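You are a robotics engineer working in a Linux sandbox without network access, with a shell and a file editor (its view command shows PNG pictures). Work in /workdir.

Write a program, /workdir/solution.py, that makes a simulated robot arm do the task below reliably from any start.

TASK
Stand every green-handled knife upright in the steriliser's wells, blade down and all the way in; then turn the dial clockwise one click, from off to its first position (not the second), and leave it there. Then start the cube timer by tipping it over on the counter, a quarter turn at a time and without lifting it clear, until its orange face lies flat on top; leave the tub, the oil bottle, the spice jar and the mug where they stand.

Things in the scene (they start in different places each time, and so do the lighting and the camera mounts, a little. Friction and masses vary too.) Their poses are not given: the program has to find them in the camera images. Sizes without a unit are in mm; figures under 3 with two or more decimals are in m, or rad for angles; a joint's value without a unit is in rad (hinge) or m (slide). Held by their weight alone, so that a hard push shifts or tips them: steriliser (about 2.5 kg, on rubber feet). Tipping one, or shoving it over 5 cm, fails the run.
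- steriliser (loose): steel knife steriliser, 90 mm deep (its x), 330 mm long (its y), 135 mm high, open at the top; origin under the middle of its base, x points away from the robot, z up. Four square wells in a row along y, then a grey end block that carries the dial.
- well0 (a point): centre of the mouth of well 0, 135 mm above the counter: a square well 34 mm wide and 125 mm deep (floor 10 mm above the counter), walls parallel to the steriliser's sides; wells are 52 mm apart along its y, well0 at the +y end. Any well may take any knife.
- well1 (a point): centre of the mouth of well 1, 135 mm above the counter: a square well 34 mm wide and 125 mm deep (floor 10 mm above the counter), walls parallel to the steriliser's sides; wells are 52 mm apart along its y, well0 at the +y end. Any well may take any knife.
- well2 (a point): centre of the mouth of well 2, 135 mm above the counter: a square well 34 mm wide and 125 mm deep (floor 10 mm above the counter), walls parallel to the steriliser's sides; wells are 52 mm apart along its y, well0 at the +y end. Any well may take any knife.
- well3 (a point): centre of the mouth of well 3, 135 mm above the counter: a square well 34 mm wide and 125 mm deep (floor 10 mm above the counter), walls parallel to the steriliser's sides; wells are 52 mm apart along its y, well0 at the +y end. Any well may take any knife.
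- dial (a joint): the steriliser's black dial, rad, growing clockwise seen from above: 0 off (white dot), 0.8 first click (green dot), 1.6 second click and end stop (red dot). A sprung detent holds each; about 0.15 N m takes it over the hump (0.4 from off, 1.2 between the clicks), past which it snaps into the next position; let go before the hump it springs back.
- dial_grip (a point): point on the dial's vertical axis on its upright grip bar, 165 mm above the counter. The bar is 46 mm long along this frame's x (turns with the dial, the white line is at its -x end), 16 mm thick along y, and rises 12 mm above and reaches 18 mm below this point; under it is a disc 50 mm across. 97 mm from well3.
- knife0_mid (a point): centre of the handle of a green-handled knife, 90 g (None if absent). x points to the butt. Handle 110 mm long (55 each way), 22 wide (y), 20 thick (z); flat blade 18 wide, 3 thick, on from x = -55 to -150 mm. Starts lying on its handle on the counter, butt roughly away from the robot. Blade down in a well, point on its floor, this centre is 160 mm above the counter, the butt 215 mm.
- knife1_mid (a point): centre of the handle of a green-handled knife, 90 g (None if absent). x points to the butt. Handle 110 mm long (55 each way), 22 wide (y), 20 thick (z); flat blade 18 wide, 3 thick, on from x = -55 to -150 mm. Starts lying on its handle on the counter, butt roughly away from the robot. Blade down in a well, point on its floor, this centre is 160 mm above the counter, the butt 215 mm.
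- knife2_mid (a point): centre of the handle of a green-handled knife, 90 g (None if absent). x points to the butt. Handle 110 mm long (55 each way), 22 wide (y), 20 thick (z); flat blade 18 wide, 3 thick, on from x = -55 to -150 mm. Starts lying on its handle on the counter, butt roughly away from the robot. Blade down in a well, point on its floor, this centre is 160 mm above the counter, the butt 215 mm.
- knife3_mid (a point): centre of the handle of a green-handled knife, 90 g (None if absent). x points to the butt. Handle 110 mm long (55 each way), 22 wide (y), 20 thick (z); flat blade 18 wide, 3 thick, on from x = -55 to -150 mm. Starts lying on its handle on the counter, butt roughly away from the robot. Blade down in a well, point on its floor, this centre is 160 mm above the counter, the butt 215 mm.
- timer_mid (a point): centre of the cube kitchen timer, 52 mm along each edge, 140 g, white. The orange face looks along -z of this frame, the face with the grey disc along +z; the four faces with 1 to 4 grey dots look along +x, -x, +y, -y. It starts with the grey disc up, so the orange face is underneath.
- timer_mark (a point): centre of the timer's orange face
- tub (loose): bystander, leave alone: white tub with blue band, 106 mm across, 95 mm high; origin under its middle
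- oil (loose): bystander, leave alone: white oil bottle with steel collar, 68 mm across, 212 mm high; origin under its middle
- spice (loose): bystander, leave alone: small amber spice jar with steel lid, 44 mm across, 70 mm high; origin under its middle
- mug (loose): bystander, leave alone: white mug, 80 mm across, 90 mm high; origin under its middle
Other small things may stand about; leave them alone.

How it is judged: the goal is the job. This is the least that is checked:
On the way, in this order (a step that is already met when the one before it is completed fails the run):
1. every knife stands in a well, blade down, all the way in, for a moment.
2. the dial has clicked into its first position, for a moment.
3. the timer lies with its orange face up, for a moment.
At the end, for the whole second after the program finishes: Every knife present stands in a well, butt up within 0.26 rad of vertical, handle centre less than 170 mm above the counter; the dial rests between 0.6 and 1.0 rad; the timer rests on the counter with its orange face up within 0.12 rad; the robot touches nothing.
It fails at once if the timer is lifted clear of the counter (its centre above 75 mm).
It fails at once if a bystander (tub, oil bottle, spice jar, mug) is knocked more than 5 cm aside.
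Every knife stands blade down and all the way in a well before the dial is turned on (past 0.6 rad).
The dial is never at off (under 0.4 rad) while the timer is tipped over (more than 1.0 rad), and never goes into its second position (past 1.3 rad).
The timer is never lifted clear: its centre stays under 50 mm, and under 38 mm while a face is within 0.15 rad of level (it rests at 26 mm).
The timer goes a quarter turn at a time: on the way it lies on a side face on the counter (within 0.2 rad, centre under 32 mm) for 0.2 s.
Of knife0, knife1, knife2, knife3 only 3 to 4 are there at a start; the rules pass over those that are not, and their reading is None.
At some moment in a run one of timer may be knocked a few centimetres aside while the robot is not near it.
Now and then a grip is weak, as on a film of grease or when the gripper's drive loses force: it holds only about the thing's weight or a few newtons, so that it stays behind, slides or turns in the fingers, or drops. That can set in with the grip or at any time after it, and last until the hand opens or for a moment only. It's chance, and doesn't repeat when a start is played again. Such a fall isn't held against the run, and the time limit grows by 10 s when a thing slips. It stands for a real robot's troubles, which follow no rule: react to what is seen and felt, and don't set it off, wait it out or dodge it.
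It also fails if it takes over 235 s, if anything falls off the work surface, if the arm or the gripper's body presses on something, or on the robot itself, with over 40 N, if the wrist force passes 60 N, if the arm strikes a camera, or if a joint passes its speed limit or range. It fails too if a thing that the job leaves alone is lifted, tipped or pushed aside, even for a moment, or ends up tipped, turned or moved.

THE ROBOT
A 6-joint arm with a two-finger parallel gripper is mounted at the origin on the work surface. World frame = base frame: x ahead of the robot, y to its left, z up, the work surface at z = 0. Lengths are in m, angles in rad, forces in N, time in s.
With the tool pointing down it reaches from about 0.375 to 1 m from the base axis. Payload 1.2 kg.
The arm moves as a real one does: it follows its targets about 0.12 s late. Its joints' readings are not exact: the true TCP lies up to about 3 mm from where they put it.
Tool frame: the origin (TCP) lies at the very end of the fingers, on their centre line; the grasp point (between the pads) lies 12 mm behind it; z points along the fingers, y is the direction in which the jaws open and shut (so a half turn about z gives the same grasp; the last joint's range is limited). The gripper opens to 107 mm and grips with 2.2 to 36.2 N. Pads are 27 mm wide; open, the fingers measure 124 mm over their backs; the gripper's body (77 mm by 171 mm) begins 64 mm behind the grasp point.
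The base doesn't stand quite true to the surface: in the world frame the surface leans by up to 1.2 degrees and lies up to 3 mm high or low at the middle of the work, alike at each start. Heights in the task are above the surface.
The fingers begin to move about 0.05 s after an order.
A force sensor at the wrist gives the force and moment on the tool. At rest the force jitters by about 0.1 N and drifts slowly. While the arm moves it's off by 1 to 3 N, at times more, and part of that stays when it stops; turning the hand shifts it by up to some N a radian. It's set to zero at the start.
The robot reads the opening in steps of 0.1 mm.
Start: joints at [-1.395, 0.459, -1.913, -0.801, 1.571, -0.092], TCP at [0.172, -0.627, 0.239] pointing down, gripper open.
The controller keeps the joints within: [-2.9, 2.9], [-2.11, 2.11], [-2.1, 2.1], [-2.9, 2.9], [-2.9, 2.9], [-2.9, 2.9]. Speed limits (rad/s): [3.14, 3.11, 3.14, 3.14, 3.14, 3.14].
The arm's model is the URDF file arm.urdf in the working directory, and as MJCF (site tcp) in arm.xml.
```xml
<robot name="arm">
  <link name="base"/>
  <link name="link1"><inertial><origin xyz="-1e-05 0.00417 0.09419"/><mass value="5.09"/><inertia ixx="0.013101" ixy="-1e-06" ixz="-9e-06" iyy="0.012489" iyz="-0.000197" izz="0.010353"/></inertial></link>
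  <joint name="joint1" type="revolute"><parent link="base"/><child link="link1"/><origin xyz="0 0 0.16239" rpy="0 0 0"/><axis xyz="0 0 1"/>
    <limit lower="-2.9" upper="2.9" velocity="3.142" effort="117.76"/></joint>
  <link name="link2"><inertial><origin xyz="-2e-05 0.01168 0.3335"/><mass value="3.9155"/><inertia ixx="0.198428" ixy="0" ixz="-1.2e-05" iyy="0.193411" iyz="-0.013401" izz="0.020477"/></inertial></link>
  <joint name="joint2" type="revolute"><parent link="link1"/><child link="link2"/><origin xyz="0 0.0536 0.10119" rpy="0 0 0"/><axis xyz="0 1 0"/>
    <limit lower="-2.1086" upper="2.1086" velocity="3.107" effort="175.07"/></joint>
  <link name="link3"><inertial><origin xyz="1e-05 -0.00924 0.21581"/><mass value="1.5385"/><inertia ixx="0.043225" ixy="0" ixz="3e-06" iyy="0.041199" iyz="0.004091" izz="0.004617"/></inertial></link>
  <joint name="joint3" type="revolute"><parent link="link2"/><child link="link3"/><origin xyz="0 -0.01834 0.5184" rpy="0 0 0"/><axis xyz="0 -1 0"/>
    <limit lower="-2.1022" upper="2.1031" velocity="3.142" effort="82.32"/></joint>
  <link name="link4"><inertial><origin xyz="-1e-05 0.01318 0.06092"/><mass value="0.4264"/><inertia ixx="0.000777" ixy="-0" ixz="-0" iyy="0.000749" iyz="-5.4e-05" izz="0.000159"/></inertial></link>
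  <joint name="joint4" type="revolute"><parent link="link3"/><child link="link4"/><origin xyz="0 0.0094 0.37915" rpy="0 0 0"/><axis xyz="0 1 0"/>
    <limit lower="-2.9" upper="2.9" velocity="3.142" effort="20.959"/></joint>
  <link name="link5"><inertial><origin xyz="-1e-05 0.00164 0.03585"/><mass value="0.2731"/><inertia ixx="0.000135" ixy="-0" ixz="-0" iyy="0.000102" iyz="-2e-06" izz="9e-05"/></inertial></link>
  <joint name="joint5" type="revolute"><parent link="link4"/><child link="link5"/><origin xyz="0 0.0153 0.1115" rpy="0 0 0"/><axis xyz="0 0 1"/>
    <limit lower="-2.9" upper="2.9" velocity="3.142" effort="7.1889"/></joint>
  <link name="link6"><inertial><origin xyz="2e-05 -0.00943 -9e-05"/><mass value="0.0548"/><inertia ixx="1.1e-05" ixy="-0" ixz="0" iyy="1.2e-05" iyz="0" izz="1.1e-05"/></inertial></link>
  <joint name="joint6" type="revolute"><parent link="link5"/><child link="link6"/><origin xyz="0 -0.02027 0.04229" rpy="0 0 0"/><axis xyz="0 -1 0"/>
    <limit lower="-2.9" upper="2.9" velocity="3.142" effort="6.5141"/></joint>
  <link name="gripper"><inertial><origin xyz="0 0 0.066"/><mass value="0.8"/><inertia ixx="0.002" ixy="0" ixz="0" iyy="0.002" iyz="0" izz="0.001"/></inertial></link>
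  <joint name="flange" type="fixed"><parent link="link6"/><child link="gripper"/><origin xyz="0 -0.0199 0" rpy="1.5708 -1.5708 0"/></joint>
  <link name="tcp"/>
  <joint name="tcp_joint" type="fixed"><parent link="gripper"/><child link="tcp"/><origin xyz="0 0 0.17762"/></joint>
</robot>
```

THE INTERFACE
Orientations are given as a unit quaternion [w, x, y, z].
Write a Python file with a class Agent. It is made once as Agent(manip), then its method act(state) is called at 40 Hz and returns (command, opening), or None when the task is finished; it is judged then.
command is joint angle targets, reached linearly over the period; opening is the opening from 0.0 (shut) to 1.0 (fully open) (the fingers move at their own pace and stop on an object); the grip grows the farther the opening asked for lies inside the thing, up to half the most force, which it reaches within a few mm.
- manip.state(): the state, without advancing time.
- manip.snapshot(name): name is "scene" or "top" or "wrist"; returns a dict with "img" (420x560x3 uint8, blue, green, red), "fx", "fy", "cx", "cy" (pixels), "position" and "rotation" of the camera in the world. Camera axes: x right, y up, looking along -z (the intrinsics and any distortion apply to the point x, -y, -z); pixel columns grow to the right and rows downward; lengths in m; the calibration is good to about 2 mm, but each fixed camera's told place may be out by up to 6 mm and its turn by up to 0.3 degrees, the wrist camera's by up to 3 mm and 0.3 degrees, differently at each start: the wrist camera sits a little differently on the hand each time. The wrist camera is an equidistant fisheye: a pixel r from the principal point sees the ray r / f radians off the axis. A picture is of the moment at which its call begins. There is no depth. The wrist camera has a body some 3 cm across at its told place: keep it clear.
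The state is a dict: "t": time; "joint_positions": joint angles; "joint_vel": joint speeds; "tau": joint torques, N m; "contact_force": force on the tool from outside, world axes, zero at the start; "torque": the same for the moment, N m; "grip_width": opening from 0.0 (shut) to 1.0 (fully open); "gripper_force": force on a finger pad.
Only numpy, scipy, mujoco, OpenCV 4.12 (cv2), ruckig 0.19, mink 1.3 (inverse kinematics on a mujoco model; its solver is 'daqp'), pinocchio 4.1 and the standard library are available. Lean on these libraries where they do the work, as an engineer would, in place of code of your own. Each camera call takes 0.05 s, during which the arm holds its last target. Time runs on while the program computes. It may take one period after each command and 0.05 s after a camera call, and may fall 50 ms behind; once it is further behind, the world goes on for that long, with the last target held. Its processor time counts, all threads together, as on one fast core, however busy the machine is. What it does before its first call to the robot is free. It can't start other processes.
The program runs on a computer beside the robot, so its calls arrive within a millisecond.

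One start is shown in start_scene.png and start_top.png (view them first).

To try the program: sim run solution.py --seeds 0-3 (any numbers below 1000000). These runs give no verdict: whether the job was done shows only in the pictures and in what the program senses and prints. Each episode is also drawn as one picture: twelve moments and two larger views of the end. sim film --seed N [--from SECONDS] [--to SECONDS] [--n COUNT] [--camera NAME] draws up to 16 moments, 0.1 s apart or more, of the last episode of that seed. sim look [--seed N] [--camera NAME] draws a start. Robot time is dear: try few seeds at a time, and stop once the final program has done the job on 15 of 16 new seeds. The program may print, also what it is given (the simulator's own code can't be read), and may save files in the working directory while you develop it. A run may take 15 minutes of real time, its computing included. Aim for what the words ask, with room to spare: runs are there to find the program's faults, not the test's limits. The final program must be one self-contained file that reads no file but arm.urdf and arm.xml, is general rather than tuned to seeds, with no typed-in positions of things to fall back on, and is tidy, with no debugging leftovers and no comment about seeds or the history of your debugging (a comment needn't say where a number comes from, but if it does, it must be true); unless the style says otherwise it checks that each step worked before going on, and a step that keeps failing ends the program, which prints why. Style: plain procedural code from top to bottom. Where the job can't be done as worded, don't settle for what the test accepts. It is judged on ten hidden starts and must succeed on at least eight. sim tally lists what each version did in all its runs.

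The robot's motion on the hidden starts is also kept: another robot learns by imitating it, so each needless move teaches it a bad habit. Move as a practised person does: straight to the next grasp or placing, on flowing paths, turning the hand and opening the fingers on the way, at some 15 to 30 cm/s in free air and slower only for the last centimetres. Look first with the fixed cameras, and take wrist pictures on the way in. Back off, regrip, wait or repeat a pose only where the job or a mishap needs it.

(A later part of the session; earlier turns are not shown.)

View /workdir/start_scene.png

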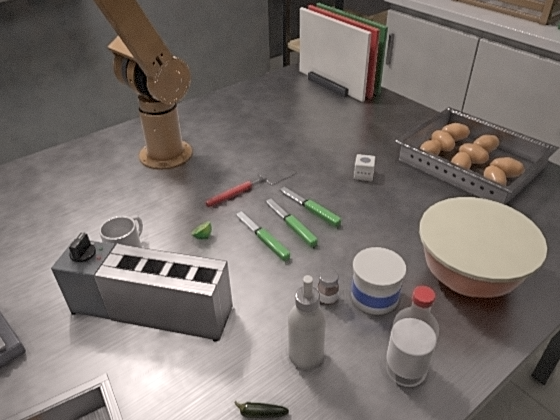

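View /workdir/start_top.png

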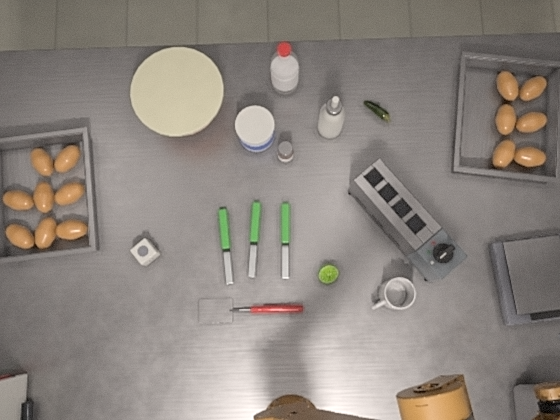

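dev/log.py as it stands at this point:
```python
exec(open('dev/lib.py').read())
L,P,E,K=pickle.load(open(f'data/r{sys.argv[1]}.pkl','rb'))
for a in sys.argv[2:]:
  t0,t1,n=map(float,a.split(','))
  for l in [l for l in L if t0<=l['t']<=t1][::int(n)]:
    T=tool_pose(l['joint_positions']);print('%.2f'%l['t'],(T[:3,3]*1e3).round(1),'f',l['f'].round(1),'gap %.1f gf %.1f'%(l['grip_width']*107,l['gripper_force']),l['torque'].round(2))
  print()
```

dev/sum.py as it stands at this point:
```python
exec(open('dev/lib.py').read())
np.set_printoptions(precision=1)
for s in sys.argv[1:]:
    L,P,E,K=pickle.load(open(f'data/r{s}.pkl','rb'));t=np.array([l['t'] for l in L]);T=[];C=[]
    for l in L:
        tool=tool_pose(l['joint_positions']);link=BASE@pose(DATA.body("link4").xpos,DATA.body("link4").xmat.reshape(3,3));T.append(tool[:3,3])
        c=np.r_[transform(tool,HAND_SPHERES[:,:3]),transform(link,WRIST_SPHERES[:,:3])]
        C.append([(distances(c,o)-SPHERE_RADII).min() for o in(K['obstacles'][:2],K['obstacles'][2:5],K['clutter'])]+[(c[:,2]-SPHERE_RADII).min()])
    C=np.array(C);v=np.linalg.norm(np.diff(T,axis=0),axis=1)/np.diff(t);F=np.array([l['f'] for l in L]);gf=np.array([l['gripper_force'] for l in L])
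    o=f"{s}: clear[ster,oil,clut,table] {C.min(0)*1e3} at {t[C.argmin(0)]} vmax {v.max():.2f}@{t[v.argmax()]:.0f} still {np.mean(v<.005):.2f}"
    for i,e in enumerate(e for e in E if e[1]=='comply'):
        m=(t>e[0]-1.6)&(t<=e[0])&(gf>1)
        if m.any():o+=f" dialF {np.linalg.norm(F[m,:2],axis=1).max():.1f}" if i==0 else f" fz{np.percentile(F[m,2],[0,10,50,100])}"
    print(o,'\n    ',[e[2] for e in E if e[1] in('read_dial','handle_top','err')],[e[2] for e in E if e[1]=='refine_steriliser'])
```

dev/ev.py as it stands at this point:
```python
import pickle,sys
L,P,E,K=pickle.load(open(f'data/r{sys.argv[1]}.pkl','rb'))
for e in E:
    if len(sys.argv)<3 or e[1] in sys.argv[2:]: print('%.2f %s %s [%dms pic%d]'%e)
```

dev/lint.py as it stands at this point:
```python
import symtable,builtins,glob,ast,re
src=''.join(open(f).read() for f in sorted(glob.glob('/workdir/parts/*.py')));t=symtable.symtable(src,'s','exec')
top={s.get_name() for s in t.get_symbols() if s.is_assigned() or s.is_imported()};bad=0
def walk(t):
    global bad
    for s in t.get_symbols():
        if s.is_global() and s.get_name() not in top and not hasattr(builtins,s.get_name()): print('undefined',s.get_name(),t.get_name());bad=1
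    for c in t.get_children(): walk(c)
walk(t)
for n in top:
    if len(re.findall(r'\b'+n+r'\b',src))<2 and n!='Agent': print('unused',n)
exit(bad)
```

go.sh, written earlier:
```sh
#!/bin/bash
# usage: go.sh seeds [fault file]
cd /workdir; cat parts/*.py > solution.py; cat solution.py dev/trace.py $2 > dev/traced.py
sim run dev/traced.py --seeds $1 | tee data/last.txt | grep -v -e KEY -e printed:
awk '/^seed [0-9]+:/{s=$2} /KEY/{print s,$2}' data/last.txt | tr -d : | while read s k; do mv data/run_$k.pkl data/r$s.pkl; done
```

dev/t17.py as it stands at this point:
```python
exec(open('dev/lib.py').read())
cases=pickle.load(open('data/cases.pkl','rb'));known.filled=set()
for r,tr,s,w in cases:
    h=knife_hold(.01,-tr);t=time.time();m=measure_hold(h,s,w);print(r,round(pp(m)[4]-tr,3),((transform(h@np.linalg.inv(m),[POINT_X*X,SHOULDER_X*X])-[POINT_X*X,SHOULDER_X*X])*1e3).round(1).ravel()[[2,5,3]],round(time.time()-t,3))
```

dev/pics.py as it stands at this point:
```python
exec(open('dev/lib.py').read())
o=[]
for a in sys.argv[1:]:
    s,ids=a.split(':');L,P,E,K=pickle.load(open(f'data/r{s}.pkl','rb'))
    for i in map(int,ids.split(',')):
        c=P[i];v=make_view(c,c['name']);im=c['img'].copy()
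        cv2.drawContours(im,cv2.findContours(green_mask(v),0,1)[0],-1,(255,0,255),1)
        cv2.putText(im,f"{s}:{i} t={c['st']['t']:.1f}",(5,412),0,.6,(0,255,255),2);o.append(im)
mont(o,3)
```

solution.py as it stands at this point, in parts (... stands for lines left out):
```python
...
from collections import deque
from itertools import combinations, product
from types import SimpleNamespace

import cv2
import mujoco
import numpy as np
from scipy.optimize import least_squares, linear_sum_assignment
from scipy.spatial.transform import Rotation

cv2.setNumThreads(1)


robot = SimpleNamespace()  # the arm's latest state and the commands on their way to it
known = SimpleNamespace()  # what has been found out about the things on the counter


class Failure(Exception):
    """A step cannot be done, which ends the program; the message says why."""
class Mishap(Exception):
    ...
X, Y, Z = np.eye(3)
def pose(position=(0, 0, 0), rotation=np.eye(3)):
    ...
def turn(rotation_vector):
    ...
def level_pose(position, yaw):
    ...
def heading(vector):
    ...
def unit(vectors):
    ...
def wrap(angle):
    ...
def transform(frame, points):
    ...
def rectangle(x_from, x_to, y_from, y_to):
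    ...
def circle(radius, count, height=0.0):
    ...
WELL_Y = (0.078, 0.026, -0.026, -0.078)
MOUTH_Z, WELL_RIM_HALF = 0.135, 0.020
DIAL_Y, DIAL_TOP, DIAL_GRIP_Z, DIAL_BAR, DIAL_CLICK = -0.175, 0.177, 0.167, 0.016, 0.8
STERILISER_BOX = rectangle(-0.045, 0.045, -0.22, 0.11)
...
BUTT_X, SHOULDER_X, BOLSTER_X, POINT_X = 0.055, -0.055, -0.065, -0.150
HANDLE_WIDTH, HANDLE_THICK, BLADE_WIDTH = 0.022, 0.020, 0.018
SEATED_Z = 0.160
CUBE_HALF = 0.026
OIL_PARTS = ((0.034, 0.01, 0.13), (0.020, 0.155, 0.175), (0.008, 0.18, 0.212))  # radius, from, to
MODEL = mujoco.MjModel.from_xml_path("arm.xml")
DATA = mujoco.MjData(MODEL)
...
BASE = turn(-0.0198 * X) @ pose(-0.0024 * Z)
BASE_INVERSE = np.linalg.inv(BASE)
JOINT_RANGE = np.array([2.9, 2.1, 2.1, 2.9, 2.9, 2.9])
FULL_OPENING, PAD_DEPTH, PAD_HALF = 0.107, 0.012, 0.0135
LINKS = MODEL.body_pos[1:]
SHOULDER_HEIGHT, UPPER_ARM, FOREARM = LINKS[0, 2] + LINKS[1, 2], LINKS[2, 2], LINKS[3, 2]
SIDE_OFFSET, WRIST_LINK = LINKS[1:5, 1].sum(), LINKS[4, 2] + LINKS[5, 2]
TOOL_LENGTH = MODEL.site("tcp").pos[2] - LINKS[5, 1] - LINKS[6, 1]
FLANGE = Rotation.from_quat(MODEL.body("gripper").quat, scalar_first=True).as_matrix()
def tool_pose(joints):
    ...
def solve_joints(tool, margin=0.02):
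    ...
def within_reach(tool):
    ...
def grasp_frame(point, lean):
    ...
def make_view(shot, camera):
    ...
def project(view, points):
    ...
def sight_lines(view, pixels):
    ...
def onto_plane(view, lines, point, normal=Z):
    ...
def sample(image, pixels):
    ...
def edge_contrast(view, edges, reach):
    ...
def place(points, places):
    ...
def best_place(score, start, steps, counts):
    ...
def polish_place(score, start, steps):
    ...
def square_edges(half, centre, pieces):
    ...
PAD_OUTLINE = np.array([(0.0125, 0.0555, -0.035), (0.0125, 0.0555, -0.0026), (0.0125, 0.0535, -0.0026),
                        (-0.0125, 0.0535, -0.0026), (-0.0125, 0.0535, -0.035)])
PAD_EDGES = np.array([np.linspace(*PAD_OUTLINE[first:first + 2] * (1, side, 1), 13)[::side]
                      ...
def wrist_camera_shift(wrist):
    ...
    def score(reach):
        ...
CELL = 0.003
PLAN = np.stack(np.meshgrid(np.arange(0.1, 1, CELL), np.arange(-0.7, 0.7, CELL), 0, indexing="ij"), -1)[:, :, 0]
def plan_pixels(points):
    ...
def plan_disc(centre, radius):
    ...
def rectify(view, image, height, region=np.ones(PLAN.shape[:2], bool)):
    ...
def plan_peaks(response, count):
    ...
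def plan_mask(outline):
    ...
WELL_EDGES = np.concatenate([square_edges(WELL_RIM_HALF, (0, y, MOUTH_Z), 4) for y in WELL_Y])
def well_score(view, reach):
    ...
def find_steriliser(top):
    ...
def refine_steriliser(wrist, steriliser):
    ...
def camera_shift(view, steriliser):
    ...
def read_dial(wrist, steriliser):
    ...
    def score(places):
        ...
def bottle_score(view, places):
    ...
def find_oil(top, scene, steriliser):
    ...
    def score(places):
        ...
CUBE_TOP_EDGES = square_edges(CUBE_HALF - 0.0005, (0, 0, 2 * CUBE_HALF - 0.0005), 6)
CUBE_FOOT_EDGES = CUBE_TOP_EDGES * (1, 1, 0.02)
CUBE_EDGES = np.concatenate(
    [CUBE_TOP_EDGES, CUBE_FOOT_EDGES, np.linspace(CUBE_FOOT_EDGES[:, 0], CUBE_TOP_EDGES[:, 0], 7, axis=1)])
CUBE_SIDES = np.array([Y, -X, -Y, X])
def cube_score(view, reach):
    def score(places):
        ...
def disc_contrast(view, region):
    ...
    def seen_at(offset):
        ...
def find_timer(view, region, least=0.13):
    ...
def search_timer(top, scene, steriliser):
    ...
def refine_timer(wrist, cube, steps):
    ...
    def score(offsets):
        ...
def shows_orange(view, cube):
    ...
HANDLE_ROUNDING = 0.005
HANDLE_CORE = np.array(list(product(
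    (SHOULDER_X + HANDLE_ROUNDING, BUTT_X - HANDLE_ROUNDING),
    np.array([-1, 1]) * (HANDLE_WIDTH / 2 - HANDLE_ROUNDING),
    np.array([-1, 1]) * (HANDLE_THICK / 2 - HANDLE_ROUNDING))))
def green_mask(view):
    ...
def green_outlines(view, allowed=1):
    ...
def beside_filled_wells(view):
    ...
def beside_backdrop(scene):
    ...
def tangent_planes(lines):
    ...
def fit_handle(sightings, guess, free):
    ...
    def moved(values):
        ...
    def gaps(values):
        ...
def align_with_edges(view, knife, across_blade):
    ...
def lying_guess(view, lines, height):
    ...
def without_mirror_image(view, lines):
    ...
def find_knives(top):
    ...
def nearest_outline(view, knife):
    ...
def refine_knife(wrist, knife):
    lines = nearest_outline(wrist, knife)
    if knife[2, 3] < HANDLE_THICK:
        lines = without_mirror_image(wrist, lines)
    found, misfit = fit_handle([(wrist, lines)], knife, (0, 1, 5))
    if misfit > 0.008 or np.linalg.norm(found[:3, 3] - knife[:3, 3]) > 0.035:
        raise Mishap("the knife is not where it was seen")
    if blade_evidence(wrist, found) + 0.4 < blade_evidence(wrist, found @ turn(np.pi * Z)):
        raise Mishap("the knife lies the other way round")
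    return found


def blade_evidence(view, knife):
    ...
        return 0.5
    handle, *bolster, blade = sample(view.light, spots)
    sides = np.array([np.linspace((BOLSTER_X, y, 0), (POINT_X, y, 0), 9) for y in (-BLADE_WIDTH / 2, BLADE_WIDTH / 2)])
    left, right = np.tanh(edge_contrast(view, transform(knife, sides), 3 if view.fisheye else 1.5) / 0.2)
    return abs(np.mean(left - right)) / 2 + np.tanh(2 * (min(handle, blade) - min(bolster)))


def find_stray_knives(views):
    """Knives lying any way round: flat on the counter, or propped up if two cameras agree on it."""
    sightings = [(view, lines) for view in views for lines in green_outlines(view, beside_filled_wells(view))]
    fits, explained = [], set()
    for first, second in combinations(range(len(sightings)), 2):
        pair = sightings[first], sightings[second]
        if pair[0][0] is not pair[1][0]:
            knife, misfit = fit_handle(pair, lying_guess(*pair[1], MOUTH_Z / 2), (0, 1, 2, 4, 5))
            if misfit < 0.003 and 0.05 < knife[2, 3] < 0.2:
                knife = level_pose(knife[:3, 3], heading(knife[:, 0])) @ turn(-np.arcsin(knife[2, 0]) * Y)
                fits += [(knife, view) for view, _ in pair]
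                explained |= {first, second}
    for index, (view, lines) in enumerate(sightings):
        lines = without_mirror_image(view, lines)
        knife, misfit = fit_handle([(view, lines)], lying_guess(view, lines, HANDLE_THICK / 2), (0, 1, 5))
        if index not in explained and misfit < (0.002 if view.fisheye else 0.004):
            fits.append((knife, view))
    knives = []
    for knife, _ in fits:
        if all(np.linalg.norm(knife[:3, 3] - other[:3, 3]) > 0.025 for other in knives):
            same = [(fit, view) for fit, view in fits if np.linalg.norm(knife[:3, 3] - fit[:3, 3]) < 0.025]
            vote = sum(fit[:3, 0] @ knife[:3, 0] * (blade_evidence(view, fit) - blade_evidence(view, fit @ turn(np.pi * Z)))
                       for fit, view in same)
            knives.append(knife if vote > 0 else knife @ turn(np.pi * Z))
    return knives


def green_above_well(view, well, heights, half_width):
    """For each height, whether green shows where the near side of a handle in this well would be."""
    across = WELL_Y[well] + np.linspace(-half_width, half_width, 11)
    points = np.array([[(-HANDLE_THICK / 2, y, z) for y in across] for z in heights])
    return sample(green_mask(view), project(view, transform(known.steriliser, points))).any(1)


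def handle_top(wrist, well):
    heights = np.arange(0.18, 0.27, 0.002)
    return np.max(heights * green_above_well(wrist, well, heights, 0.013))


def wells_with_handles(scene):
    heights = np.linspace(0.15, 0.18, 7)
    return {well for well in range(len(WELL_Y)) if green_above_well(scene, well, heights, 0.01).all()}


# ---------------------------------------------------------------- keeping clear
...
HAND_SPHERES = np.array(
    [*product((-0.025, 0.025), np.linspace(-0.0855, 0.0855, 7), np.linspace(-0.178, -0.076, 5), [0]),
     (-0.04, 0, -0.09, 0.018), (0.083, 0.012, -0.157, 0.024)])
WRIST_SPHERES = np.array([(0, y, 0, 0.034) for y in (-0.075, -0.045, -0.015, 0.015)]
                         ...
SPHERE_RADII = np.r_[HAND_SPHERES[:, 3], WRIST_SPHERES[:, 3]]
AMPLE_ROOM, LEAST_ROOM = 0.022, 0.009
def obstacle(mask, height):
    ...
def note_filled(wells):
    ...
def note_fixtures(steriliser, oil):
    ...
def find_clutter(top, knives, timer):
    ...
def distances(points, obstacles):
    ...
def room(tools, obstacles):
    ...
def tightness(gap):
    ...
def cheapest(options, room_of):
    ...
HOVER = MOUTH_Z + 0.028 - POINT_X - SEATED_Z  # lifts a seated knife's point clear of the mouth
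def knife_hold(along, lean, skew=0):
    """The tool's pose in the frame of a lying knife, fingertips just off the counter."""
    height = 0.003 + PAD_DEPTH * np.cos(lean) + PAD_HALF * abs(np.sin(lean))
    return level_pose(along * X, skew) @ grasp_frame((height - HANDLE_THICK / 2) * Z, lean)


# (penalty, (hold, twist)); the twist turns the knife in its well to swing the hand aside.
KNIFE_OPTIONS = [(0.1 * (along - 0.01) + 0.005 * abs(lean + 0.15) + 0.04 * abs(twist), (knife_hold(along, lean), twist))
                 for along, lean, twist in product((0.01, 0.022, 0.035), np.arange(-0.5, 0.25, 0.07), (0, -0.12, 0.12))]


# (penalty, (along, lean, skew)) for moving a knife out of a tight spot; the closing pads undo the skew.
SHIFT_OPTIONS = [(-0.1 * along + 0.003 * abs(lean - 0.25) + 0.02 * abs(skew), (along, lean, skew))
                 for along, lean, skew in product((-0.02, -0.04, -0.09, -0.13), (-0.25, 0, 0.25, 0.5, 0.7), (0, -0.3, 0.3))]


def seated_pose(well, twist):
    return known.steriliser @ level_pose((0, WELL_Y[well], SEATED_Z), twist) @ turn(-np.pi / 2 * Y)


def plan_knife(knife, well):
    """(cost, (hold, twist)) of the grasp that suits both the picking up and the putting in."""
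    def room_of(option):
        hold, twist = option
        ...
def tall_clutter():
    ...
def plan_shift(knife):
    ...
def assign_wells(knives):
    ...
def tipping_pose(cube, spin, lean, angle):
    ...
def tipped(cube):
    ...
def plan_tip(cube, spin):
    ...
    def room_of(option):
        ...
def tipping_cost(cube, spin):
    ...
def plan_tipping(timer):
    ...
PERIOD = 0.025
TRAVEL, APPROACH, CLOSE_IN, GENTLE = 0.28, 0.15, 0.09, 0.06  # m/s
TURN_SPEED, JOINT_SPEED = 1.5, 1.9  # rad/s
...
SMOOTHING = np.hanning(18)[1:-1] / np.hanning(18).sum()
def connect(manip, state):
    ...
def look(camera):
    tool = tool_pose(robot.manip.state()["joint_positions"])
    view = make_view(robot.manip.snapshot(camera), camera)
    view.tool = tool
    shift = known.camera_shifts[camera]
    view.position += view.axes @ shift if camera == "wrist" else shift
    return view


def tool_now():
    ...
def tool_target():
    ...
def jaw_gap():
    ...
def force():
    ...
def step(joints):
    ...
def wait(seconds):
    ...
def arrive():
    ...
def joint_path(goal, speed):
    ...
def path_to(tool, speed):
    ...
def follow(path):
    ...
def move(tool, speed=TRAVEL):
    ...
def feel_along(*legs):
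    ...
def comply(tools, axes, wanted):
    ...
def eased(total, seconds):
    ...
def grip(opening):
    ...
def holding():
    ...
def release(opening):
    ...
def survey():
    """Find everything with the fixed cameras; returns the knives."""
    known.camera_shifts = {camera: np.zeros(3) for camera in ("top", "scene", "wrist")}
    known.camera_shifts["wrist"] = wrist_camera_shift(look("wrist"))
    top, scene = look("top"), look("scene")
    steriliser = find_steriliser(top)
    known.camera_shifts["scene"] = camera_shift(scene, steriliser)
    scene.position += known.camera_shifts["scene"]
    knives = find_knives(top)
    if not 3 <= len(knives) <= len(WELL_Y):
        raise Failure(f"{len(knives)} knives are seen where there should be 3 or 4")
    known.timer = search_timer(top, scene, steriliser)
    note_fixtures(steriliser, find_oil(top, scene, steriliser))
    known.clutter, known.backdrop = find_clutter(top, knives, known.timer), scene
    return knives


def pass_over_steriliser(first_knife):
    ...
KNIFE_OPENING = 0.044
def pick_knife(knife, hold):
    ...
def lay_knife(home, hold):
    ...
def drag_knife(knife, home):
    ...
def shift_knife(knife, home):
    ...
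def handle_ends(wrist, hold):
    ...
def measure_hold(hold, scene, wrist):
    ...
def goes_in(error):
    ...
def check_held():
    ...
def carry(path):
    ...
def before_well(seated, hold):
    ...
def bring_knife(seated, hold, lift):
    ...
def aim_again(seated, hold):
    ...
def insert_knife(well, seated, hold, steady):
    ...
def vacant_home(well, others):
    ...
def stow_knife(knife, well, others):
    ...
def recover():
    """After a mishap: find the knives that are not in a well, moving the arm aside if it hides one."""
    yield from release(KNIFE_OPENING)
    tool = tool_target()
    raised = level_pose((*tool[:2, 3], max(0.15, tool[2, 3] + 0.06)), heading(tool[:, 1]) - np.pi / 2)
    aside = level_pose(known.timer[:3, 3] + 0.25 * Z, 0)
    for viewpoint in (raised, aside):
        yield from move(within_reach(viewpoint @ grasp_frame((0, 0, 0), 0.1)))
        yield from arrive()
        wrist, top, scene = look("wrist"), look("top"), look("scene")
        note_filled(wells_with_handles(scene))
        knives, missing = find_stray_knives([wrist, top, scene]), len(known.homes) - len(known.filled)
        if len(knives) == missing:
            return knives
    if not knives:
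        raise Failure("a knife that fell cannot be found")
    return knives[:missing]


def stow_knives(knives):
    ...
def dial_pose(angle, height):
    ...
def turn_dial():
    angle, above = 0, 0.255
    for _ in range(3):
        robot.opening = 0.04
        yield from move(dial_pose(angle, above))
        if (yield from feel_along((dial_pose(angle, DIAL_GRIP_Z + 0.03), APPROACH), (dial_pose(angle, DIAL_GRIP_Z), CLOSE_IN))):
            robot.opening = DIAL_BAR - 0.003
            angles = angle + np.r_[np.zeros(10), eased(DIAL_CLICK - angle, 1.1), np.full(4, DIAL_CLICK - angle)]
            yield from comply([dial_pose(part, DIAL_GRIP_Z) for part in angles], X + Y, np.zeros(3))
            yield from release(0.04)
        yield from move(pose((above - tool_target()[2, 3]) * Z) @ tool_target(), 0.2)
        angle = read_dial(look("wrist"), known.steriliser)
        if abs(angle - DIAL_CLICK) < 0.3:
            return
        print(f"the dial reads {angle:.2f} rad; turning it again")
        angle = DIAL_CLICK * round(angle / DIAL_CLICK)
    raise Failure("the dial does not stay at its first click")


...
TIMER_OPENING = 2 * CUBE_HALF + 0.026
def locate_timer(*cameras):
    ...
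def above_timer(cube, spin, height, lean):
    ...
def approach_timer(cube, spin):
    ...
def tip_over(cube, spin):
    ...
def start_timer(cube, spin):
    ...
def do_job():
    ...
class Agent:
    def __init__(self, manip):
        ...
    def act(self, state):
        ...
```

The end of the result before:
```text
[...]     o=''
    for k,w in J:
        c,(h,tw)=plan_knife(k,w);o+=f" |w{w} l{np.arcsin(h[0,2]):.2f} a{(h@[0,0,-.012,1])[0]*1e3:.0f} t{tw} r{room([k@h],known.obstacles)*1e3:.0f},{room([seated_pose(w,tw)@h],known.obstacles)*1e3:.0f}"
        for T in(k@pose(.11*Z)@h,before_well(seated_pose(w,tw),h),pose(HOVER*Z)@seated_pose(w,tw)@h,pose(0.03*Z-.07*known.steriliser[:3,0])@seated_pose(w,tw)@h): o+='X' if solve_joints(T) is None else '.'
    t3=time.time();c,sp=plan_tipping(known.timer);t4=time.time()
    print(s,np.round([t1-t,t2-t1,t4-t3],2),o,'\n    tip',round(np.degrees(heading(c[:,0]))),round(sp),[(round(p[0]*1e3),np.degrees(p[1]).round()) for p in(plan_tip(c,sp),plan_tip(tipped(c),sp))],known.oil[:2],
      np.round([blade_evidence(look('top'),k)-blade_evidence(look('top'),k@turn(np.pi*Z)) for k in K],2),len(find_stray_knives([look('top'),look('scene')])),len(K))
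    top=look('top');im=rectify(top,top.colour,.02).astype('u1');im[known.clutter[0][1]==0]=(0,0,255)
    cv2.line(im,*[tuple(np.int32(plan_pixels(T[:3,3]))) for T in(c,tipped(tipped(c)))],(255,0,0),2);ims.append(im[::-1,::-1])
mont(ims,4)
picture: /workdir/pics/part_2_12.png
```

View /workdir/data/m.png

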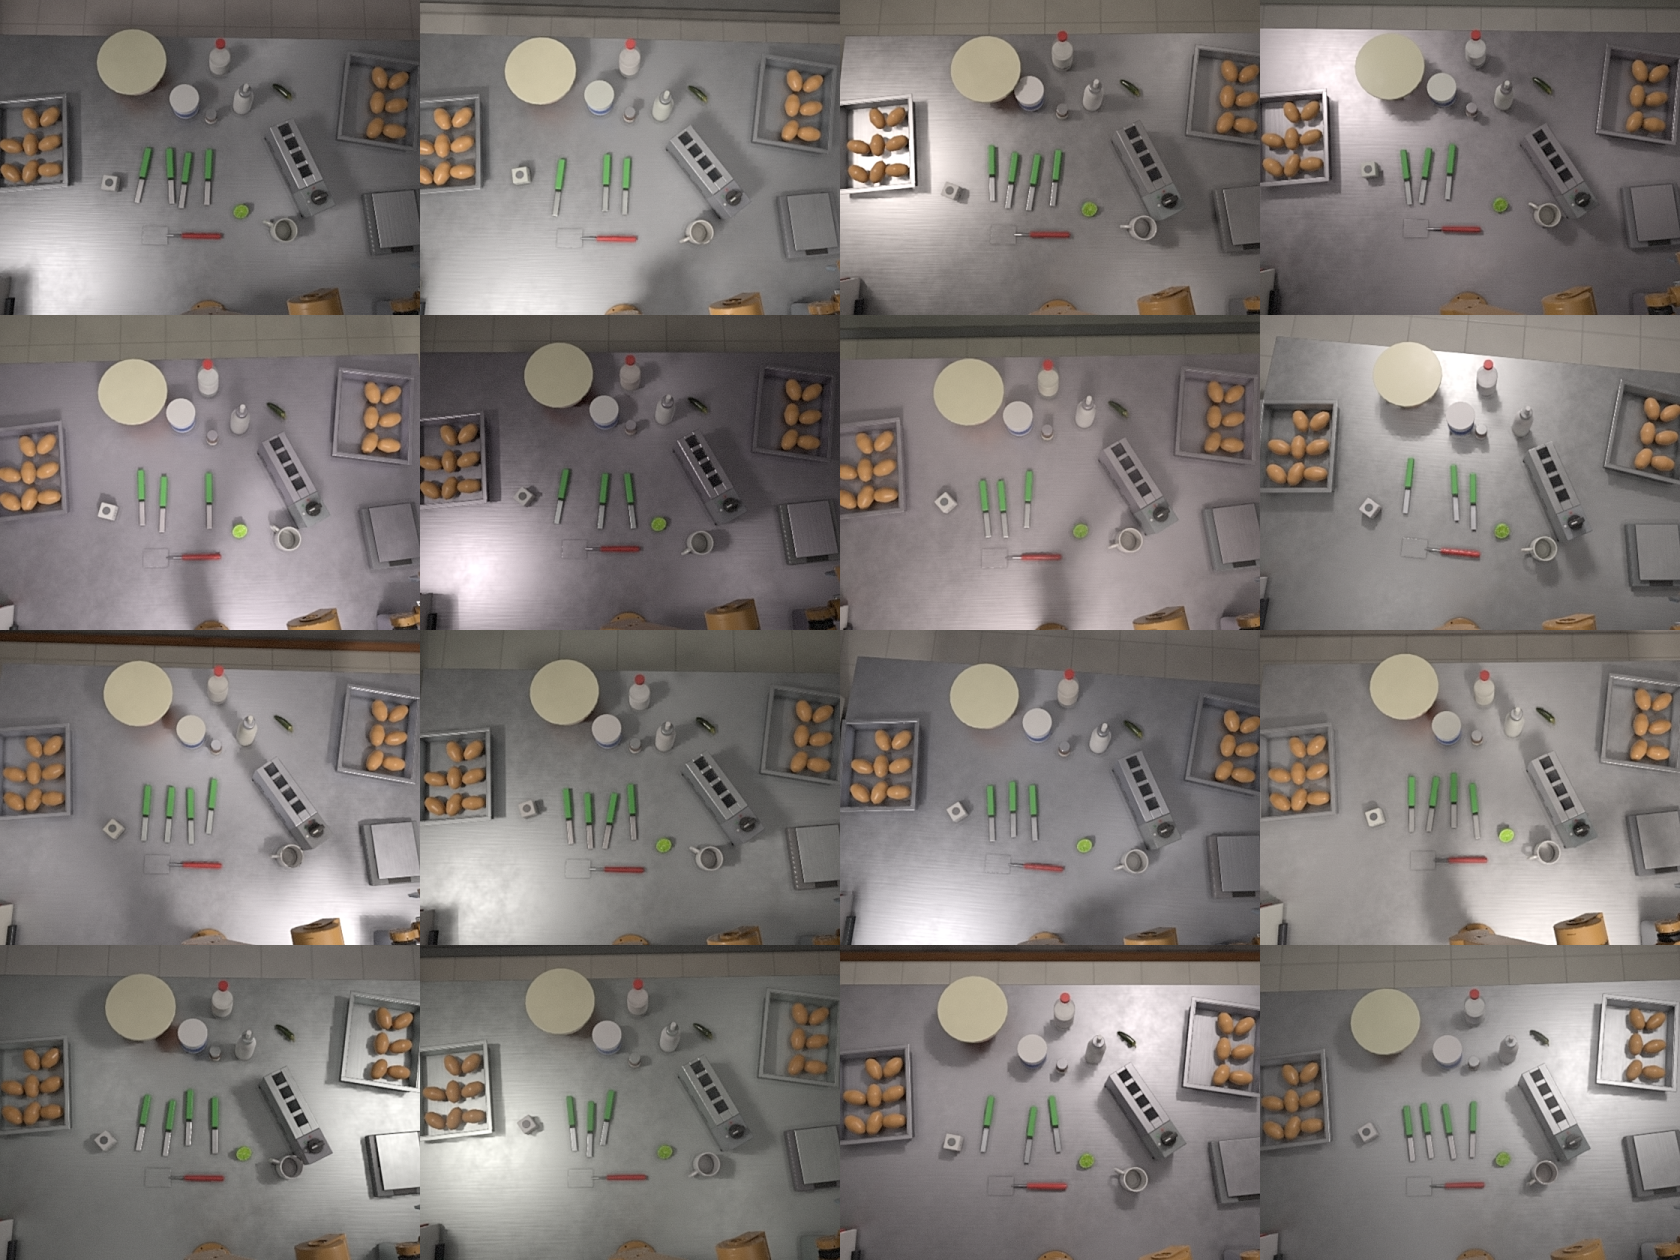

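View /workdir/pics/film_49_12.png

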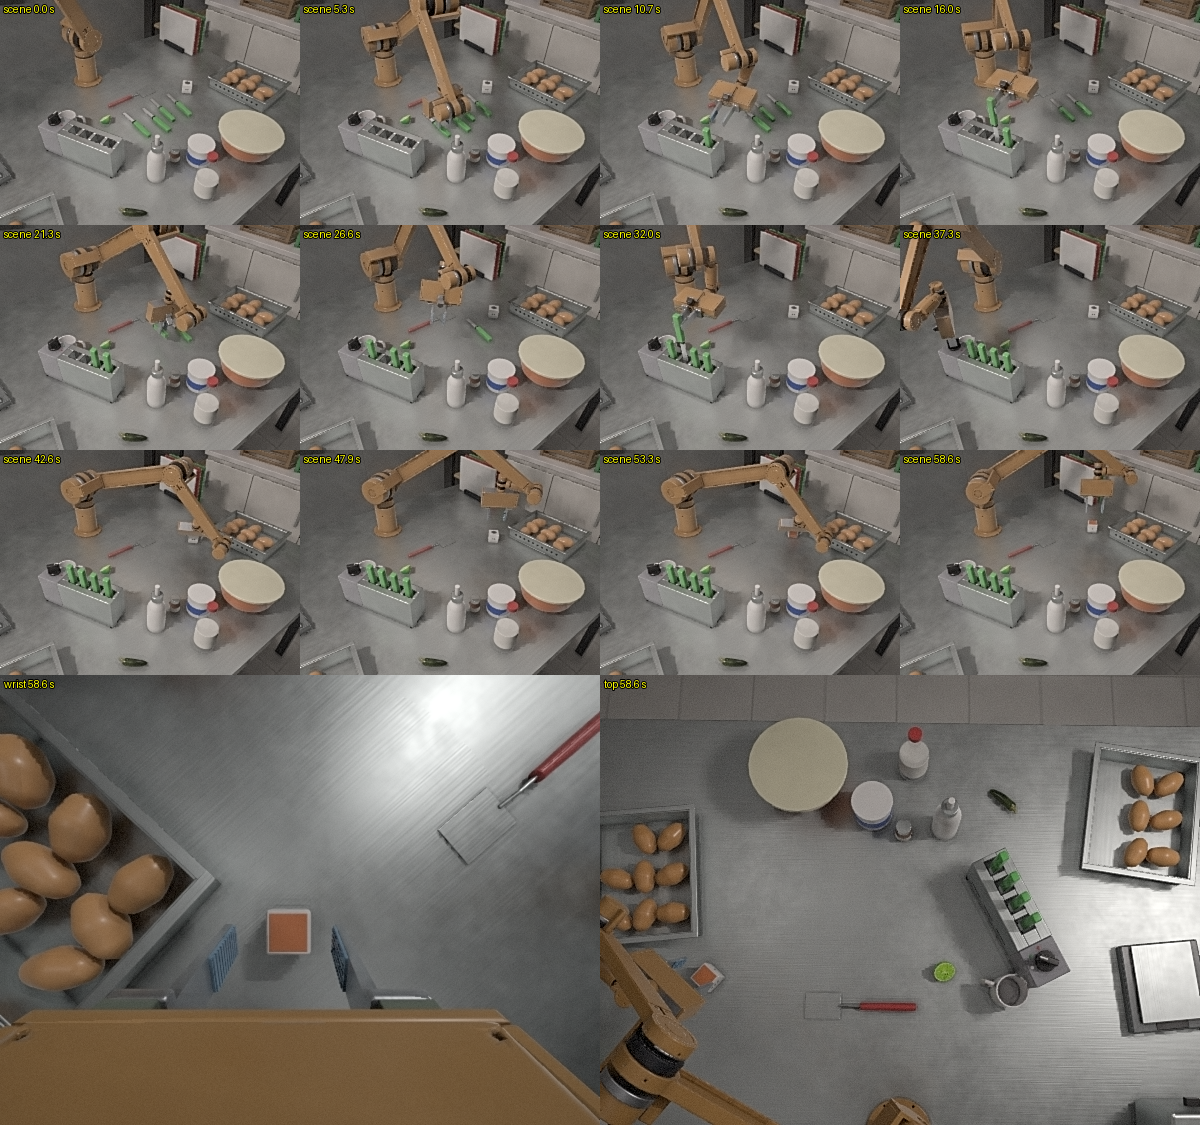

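```bash
cd /workdir && grep -n "return goes_in" parts/e_job.py; python dev/log.py 12 42.8,45.7,8; dev/go.sh 10,13,14,15; python dev/sum.py 10 13 14 15
```

```text
155:    return goes_in(hold @ np.linalg.inv(measure_hold(hold, look("scene"), look("wrist"))))
42.80 [444.5 413.6  21.4] f [-0.2 -0.4  0.1] gap 78.0 gf 0.0 [-0.36 -0.35 -0.01]
43.00 [444.6 414.   22. ] f [ 0.1 -0.1  0. ] gap 52.1 gf 18.1 [-0.37 -0.34 -0.02]
43.20 [444.8 413.8  21.8] f [-0.4  0.3  0.5] gap 52.1 gf 5.3 [-0.28 -0.26 -0.05]
43.40 [444.5 413.6  21. ] f [-0.4 -1.   0.4] gap 52.1 gf 4.8 [-0.39 -0.38 -0.03]
43.60 [442.9 415.4  22.7] f [ 0.3 -1.2  0.6] gap 52.1 gf 4.8 [-0.39 -0.31  0.01]
43.80 [440.6 418.   24.7] f [-0.3 -0.5 -0. ] gap 52.1 gf 4.8 [-0.34 -0.24  0.02]
44.00 [437.5 421.7  26.5] f [-0.3 -0.6  0.8] gap 52.1 gf 4.8 [-0.28 -0.16  0.01]
44.20 [433.5 426.2  27.3] f [0.8 0.  0.2] gap 52.1 gf 4.8 [-0.18 -0.07  0.01]
44.40 [428.9 430.8  26.8] f [ 1.2 -1.   0.1] gap 52.1 gf 4.8 [-0.03  0.    0.  ]
44.60 [424.9 435.8  25.4] f [ 0.  -0.9  0.4] gap 52.1 gf 4.8 [ 0.06  0.1  -0.01]
44.80 [421.2 439.7  22.2] f [ 0.2 -0.1  0.4] gap 50.7 gf 4.8 [0.2  0.11 0.  ]
45.00 [418.1 442.6  18.9] f [0.3 0.1 0.1] gap 44.2 gf 0.0 [ 0.28  0.26 -0.01]
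45.20 [416.2 444.3  16.4] f [-0.6 -0.3  0.1] gap 44.1 gf 0.0 [ 0.34  0.28 -0.  ]
45.40 [415.5 444.9  14.9] f [-0.5  0.1  0.4] gap 44.1 gf 0.0 [ 0.34  0.31 -0.  ]
45.60 [415.9 444.7  14.9] f [-0.3  0.1  0.3] gap 57.0 gf 0.0 [0.35 0.3  0.  ]

seed 10: ran (51.59 s, 0.44 s of it while the program computed)
  peaks (forces smoothed over 0.04 s; joint_speed as a share of its limit): {'wrist_N': 6.12, 'joint_speed': 0.64}
    not every knife shows in a well; looking again
    done: 3 knives in the wells, dial at its first click, timer orange face up
seed 13: ran (44.52 s, 0.49 s of it while the program computed)
  peaks (forces smoothed over 0.04 s; joint_speed as a share of its limit): {'wrist_N': 7.1, 'joint_speed': 0.6}
    done: 3 knives in the wells, dial at its first click, timer orange face up
seed 14: ran (44.33 s, 0.45 s of it while the program computed)
  peaks (forces smoothed over 0.04 s; joint_speed as a share of its limit): {'wrist_N': 7.21, 'joint_speed': 0.62}
    done: 3 knives in the wells, dial at its first click, timer orange face up
seed 15: ran (52.28 s, 0.4 s of it while the program computed)
  peaks (forces smoothed over 0.04 s; joint_speed as a share of its limit): {'wrist_N': 5.77, 'joint_speed': 0.6}
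    done: 4 knives in the wells, dial at its first click, timer orange face up
seed 10 drawn, picture: /workdir/pics/film_53_10.png
seed 13 drawn, picture: /workdir/pics/film_53_13.png
seed 14 drawn, picture: /workdir/pics/film_53_14.png
seed 15 drawn, picture: /workdir/pics/film_53_15.png
4 run
10: clear[ster,oil,clut,table] [36.4 30.4 23.  22.3] at [10.7 10.2 46.4 46.4] vmax 0.31@2 still 0.11 dialF 7.9 fz[-0.5  1.   4.4  6.4] fz[0.  2.7 5.1 6.6] 
     ['0.5/0.0/0.1', '0.2140', '-2.4/-1.4/0.2', '0.2140', '-1.5/-1.2/0.2', '0.2140', '0.7500'] ['[ 0.6071 -0.2903  0.0015 -1.1081  0.    ]']
13: clear[ster,oil,clut,table] [35.4 59.3 16.6 37.2] at [26.5 10.5 35.6 39.3] vmax 0.31@2 still 0.12 dialF 2.1 fz[-0.3  1.3  3.3  7.1] fz[0.3 1.4 4.3 6.1] 
     ['-3.4/-1.8/0.8', '0.2140', '-3.3/-1.9/0.7', '0.2140', '5.3/2.3/0.8', '0.2140', '0.7500'] ['[ 0.6017 -0.2623  0.0002 -1.0867  0.    ]']
14: clear[ster,oil,clut,table] [28.  24.5 20.5 27.6] at [10.4  6.1 10.3 42. ] vmax 0.31@2 still 0.11 dialF 5.9 fz[0.3 1.6 3.4 7.3] fz[-0.5  1.4  4.3  6.6] 
     ['1.9/0.5/0.1', '0.2140', '-1.3/-1.2/0.7', '0.2140', '1.4/0.3/0.4', '0.2140', '0.7500'] ['[ 0.6036 -0.2799  0.0014 -1.0028  0.    ]']
15: clear[ster,oil,clut,table] [31.5 18.8 19.2 38.3] at [10.2  6.3 50.  45.8] vmax 0.31@2 still 0.12 dialF 2.4 fz[-2.4 -0.5  3.1  6.4] fz[-2.   0.5  4.1  5.8] 
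     ['-6.8/-3.8/0.7', '0.2140', '-1.2/-1.2/1.3', '0.2140', '-1.6/-1.4/0.7', '0.2140', '0.8/-0.0/0.4', '0.2140', '0.8000'] ['[ 0.5914 -0.2638  0.     -1.1378  0.    ]']
```

```bash
cd /workdir && python dev/ev.py 10 wells_with_handles; cat > dev/t23.py <<'E'
exec(open('dev/lib.py').read())
ims=[]
for s in '10 9 11 12 13 14 15 7 8'.split():
    L,P,E,K=pickle.load(open(f'data/r{s}.pkl','rb'));vars(known).update(K)
    for e in [e for e in E if e[1]=='wells_with_handles' and e[4]<80][-2:]:
        c=P[e[4]];v=make_view(c,c['name']);v.position+=K['camera_shifts']['scene']
        im=c['img'].copy();cv2.drawContours(im,cv2.findContours(green_mask(v),0,1)[0],-1,(255,0,255),1)
        pts=transform(known.steriliser,[(-.01,y+d,z) for y in WELL_Y for d in(-.01,.01) for z in np.linspace(.15,.18,7)])
        ims.append(overlay(dict(img=im),v,pts,4,22,(420,300)))
        print(s,e[2],[''.join('.#'[int(b)] for b in green_above_well(v,w,np.linspace(.14,.21,15),.01)) for w in range(4)])
mont(ims,4)
E
python dev/t23.py
```

View /workdir/data/m.png

```text
27.45 wells_with_handles {1, 2} [0ms pic22]
28.73 wells_with_handles {1, 2} [4ms pic25]
31.48 wells_with_handles {0, 1, 2} [4ms pic28]
31.48 wells_with_handles {0, 1, 2} [1ms pic29]
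10 {0, 1, 2} ['############...', '#############..', '#############..', '...............']
10 {0, 1, 2} ['############...', '#############..', '#############..', '...............']
9 {0, 1, 2, 3} ['#############..', '#############..', '#############..', '##############.']
11 {0, 1, 2, 3} ['############...', '#############..', '#############..', '#############..']
12 {0, 1, 2, 3} ['##############.', '##############.', '###############', '#############..']
13 {0, 1, 2} ['#############..', '##############.', '###############', '...............']
14 {0, 1, 2} ['##############.', '#############..', '##############.', '...............']
15 {0, 1, 2, 3} ['#############..', '#############..', '#############..', '###############']
7 {0} ['###############', '...............', '...............', '...............']
7 {0, 1, 2} ['###############', '##############.', '#############..', '...............']
8 {0} ['##############.', '......########.', '........#######', '...............']
8 {0, 1, 2, 3} ['##############.', '###############', '###############', '#############..']
```

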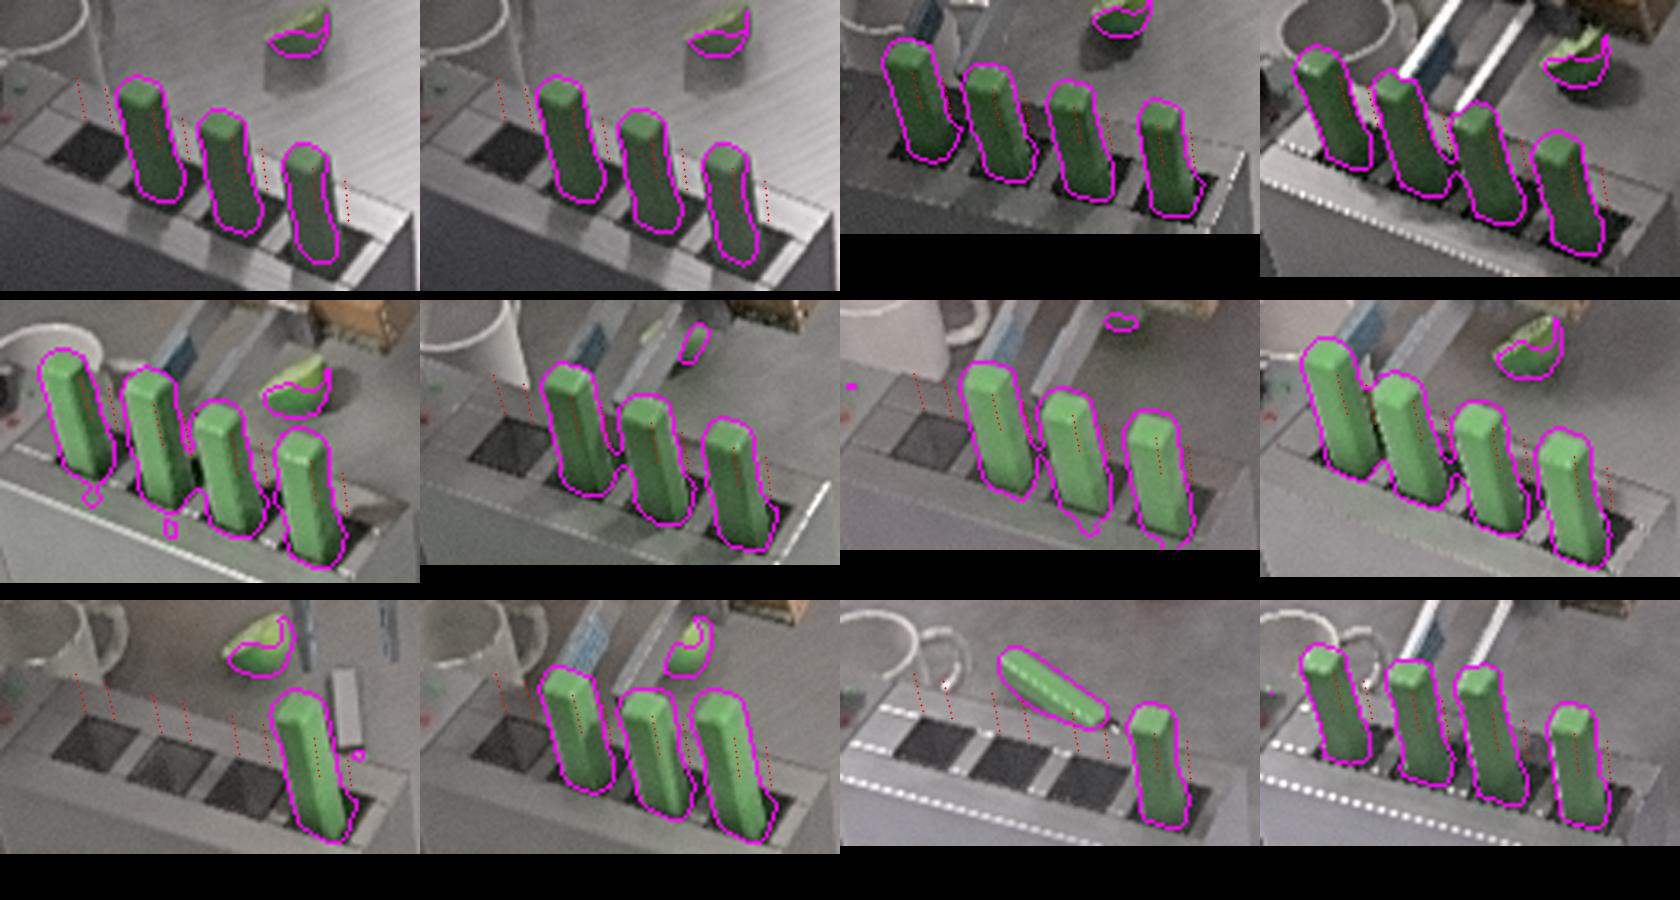

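```bash
cd /workdir && python - <<'E'
exec(open('dev/ed.py').read())
sub('b','''    points = np.array([[(-HANDLE_THICK / 2, y, z) for y in across] for z in heights])''','''    near = np.copysign(HANDLE_THICK / 2, transform(np.linalg.inv(known.steriliser), view.position)[0])
    points = np.array([[(near, y, z) for y in across] for z in heights])''')
# tidy long lines
sub('b','''            vote = sum(fit[:3, 0] @ knife[:3, 0] * (blade_evidence(view, fit) - blade_evidence(view, fit @ turn(np.pi * Z)))
                       for fit, view in same)''','''            vote = sum(fit[:3, 0] @ knife[:3, 0] * right_way_round(view, fit) for fit, view in same)''')
sub('b','''    if blade_evidence(wrist, found) + 0.4 < blade_evidence(wrist, found @ turn(np.pi * Z)):''','''    if right_way_round(wrist, found) < -0.4:''')
sub('b','''def find_stray_knives(views):''','''def right_way_round(view, knife):
    """Positive if the blade shows better at this pose's -x end than at the other."""
    return blade_evidence(view, knife) - blade_evidence(view, knife @ turn(np.pi * Z))


def find_stray_knives(views):''')
span('c','KNIFE_OPTIONS = [','def seated_pose','''KNIFE_OPTIONS = [
    (0.1 * (along - 0.01) + 0.005 * abs(lean + 0.15) + 0.04 * abs(twist), (knife_hold(along, lean), twist))
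    for along, lean, twist in product((0.01, 0.022, 0.035), np.arange(-0.5, 0.25, 0.07), (0, -0.12, 0.12))]

# (penalty, (along, lean, skew)) for moving a knife out of a tight spot; the closing pads undo the skew.
SHIFT_OPTIONS = [
    (-0.1 * along + 0.003 * abs(lean - 0.25) + 0.02 * abs(skew), (along, lean, skew))
    for along, lean, skew in product((-0.02, -0.04, -0.09, -0.13), (-0.25, 0, 0.25, 0.5, 0.7), (0, -0.3, 0.3))]


''')
sub('e','''        if (yield from feel_along((dial_pose(angle, DIAL_GRIP_Z + 0.03), APPROACH), (dial_pose(angle, DIAL_GRIP_Z), CLOSE_IN))):''','''        on_bar = dial_pose(angle, DIAL_GRIP_Z)
        if (yield from feel_along((pose(0.03 * Z) @ on_bar, APPROACH), (on_bar, CLOSE_IN))):''')
sub('a','''cv2.setNumThreads(1)


''','''cv2.setNumThreads(1)

''')
sub('e','''"""Find everything with the fixed cameras; returns the knives."""''','''"""Check the wrist camera's mount and find everything with the fixed cameras; returns the knives."""''')
E
sed -i 's/\]\[-2:\]:/][:]:/' dev/t23.py; python dev/t23.py; python dev/lint.py; cat parts/*.py > solution.py; awk 'length>120{print FILENAME":"FNR": "length}' solution.py; grep -n -i -e seed -e debug solution.py; sim run solution.py --seeds 100-103
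```

```text
10 {1, 2} ['.##############', '###############', '###############', '...............']
10 {1, 2} ['.#####.########', '###############', '###############', '...............']
10 {0, 1, 2} ['###############', '###############', '###############', '...............']
10 {0, 1, 2} ['###############', '###############', '###############', '...............']
9 {0, 1, 2, 3} ['###############', '###############', '###############', '###############']
11 {0, 1, 2, 3} ['###############', '###############', '###############', '###############']
12 {0, 1, 2, 3} ['###############', '###############', '###############', '###############']
13 {0, 1, 2} ['###############', '###############', '###############', '...............']
14 {0, 1, 2} ['###############', '###############', '###############', '...............']
15 {0, 1, 2, 3} ['###############', '###############', '###############', '###############']
7 set() ['...............', '...............', '...............', '...............']
7 {0} ['###############', '...............', '...............', '...............']
7 {0} ['###############', '...............', '...............', '...............']
7 {0, 1, 2} ['###############', '###############', '###############', '...............']
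8 set() ['...............', '...............', '...............', '...............']
8 set() ['...............', '...............', '...............', '...............']
8 {0} ['###############', '...............', '...............', '...............']
8 {0} ['###############', '...........####', '...............', '...............']
8 {0, 1, 2, 3} ['###############', '###############', '###############', '###############']
solution.py:1056: 121
seed 100: ran (43.78 s, 0.47 s of it while the program computed)
  peaks (forces smoothed over 0.04 s; joint_speed as a share of its limit): {'wrist_N': 8.28, 'joint_speed': 0.66}
  printed:
    done: 3 knives in the wells, dial at its first click, timer orange face up
seed 101: ran (44.07 s, 0.44 s of it while the program computed)
  peaks (forces smoothed over 0.04 s; joint_speed as a share of its limit): {'wrist_N': 7.26, 'joint_speed': 0.62}
  printed:
    done: 3 knives in the wells, dial at its first click, timer orange face up
seed 102: ran (52.01 s, 0.46 s of it while the program computed)
  peaks (forces smoothed over 0.04 s; joint_speed as a share of its limit): {'wrist_N': 8.6, 'joint_speed': 0.6}
  printed:
    done: 4 knives in the wells, dial at its first click, timer orange face up
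seed 103: ran (47.27 s, 0.72 s of it while the program computed)
  peaks (forces smoothed over 0.04 s; joint_speed as a share of its limit): {'wrist_N': 11.99, 'joint_speed': 0.64}
  printed:
    the knife slipped out of the hand; looking again
    done: 3 knives in the wells, dial at its first click, timer orange face up
seed 100 drawn, picture: /workdir/pics/film_57_100.png
seed 101 drawn, picture: /workdir/pics/film_57_101.png
seed 102 drawn, picture: /workdir/pics/film_57_102.png
seed 103 drawn, picture: /workdir/pics/film_57_103.png
4 run
```

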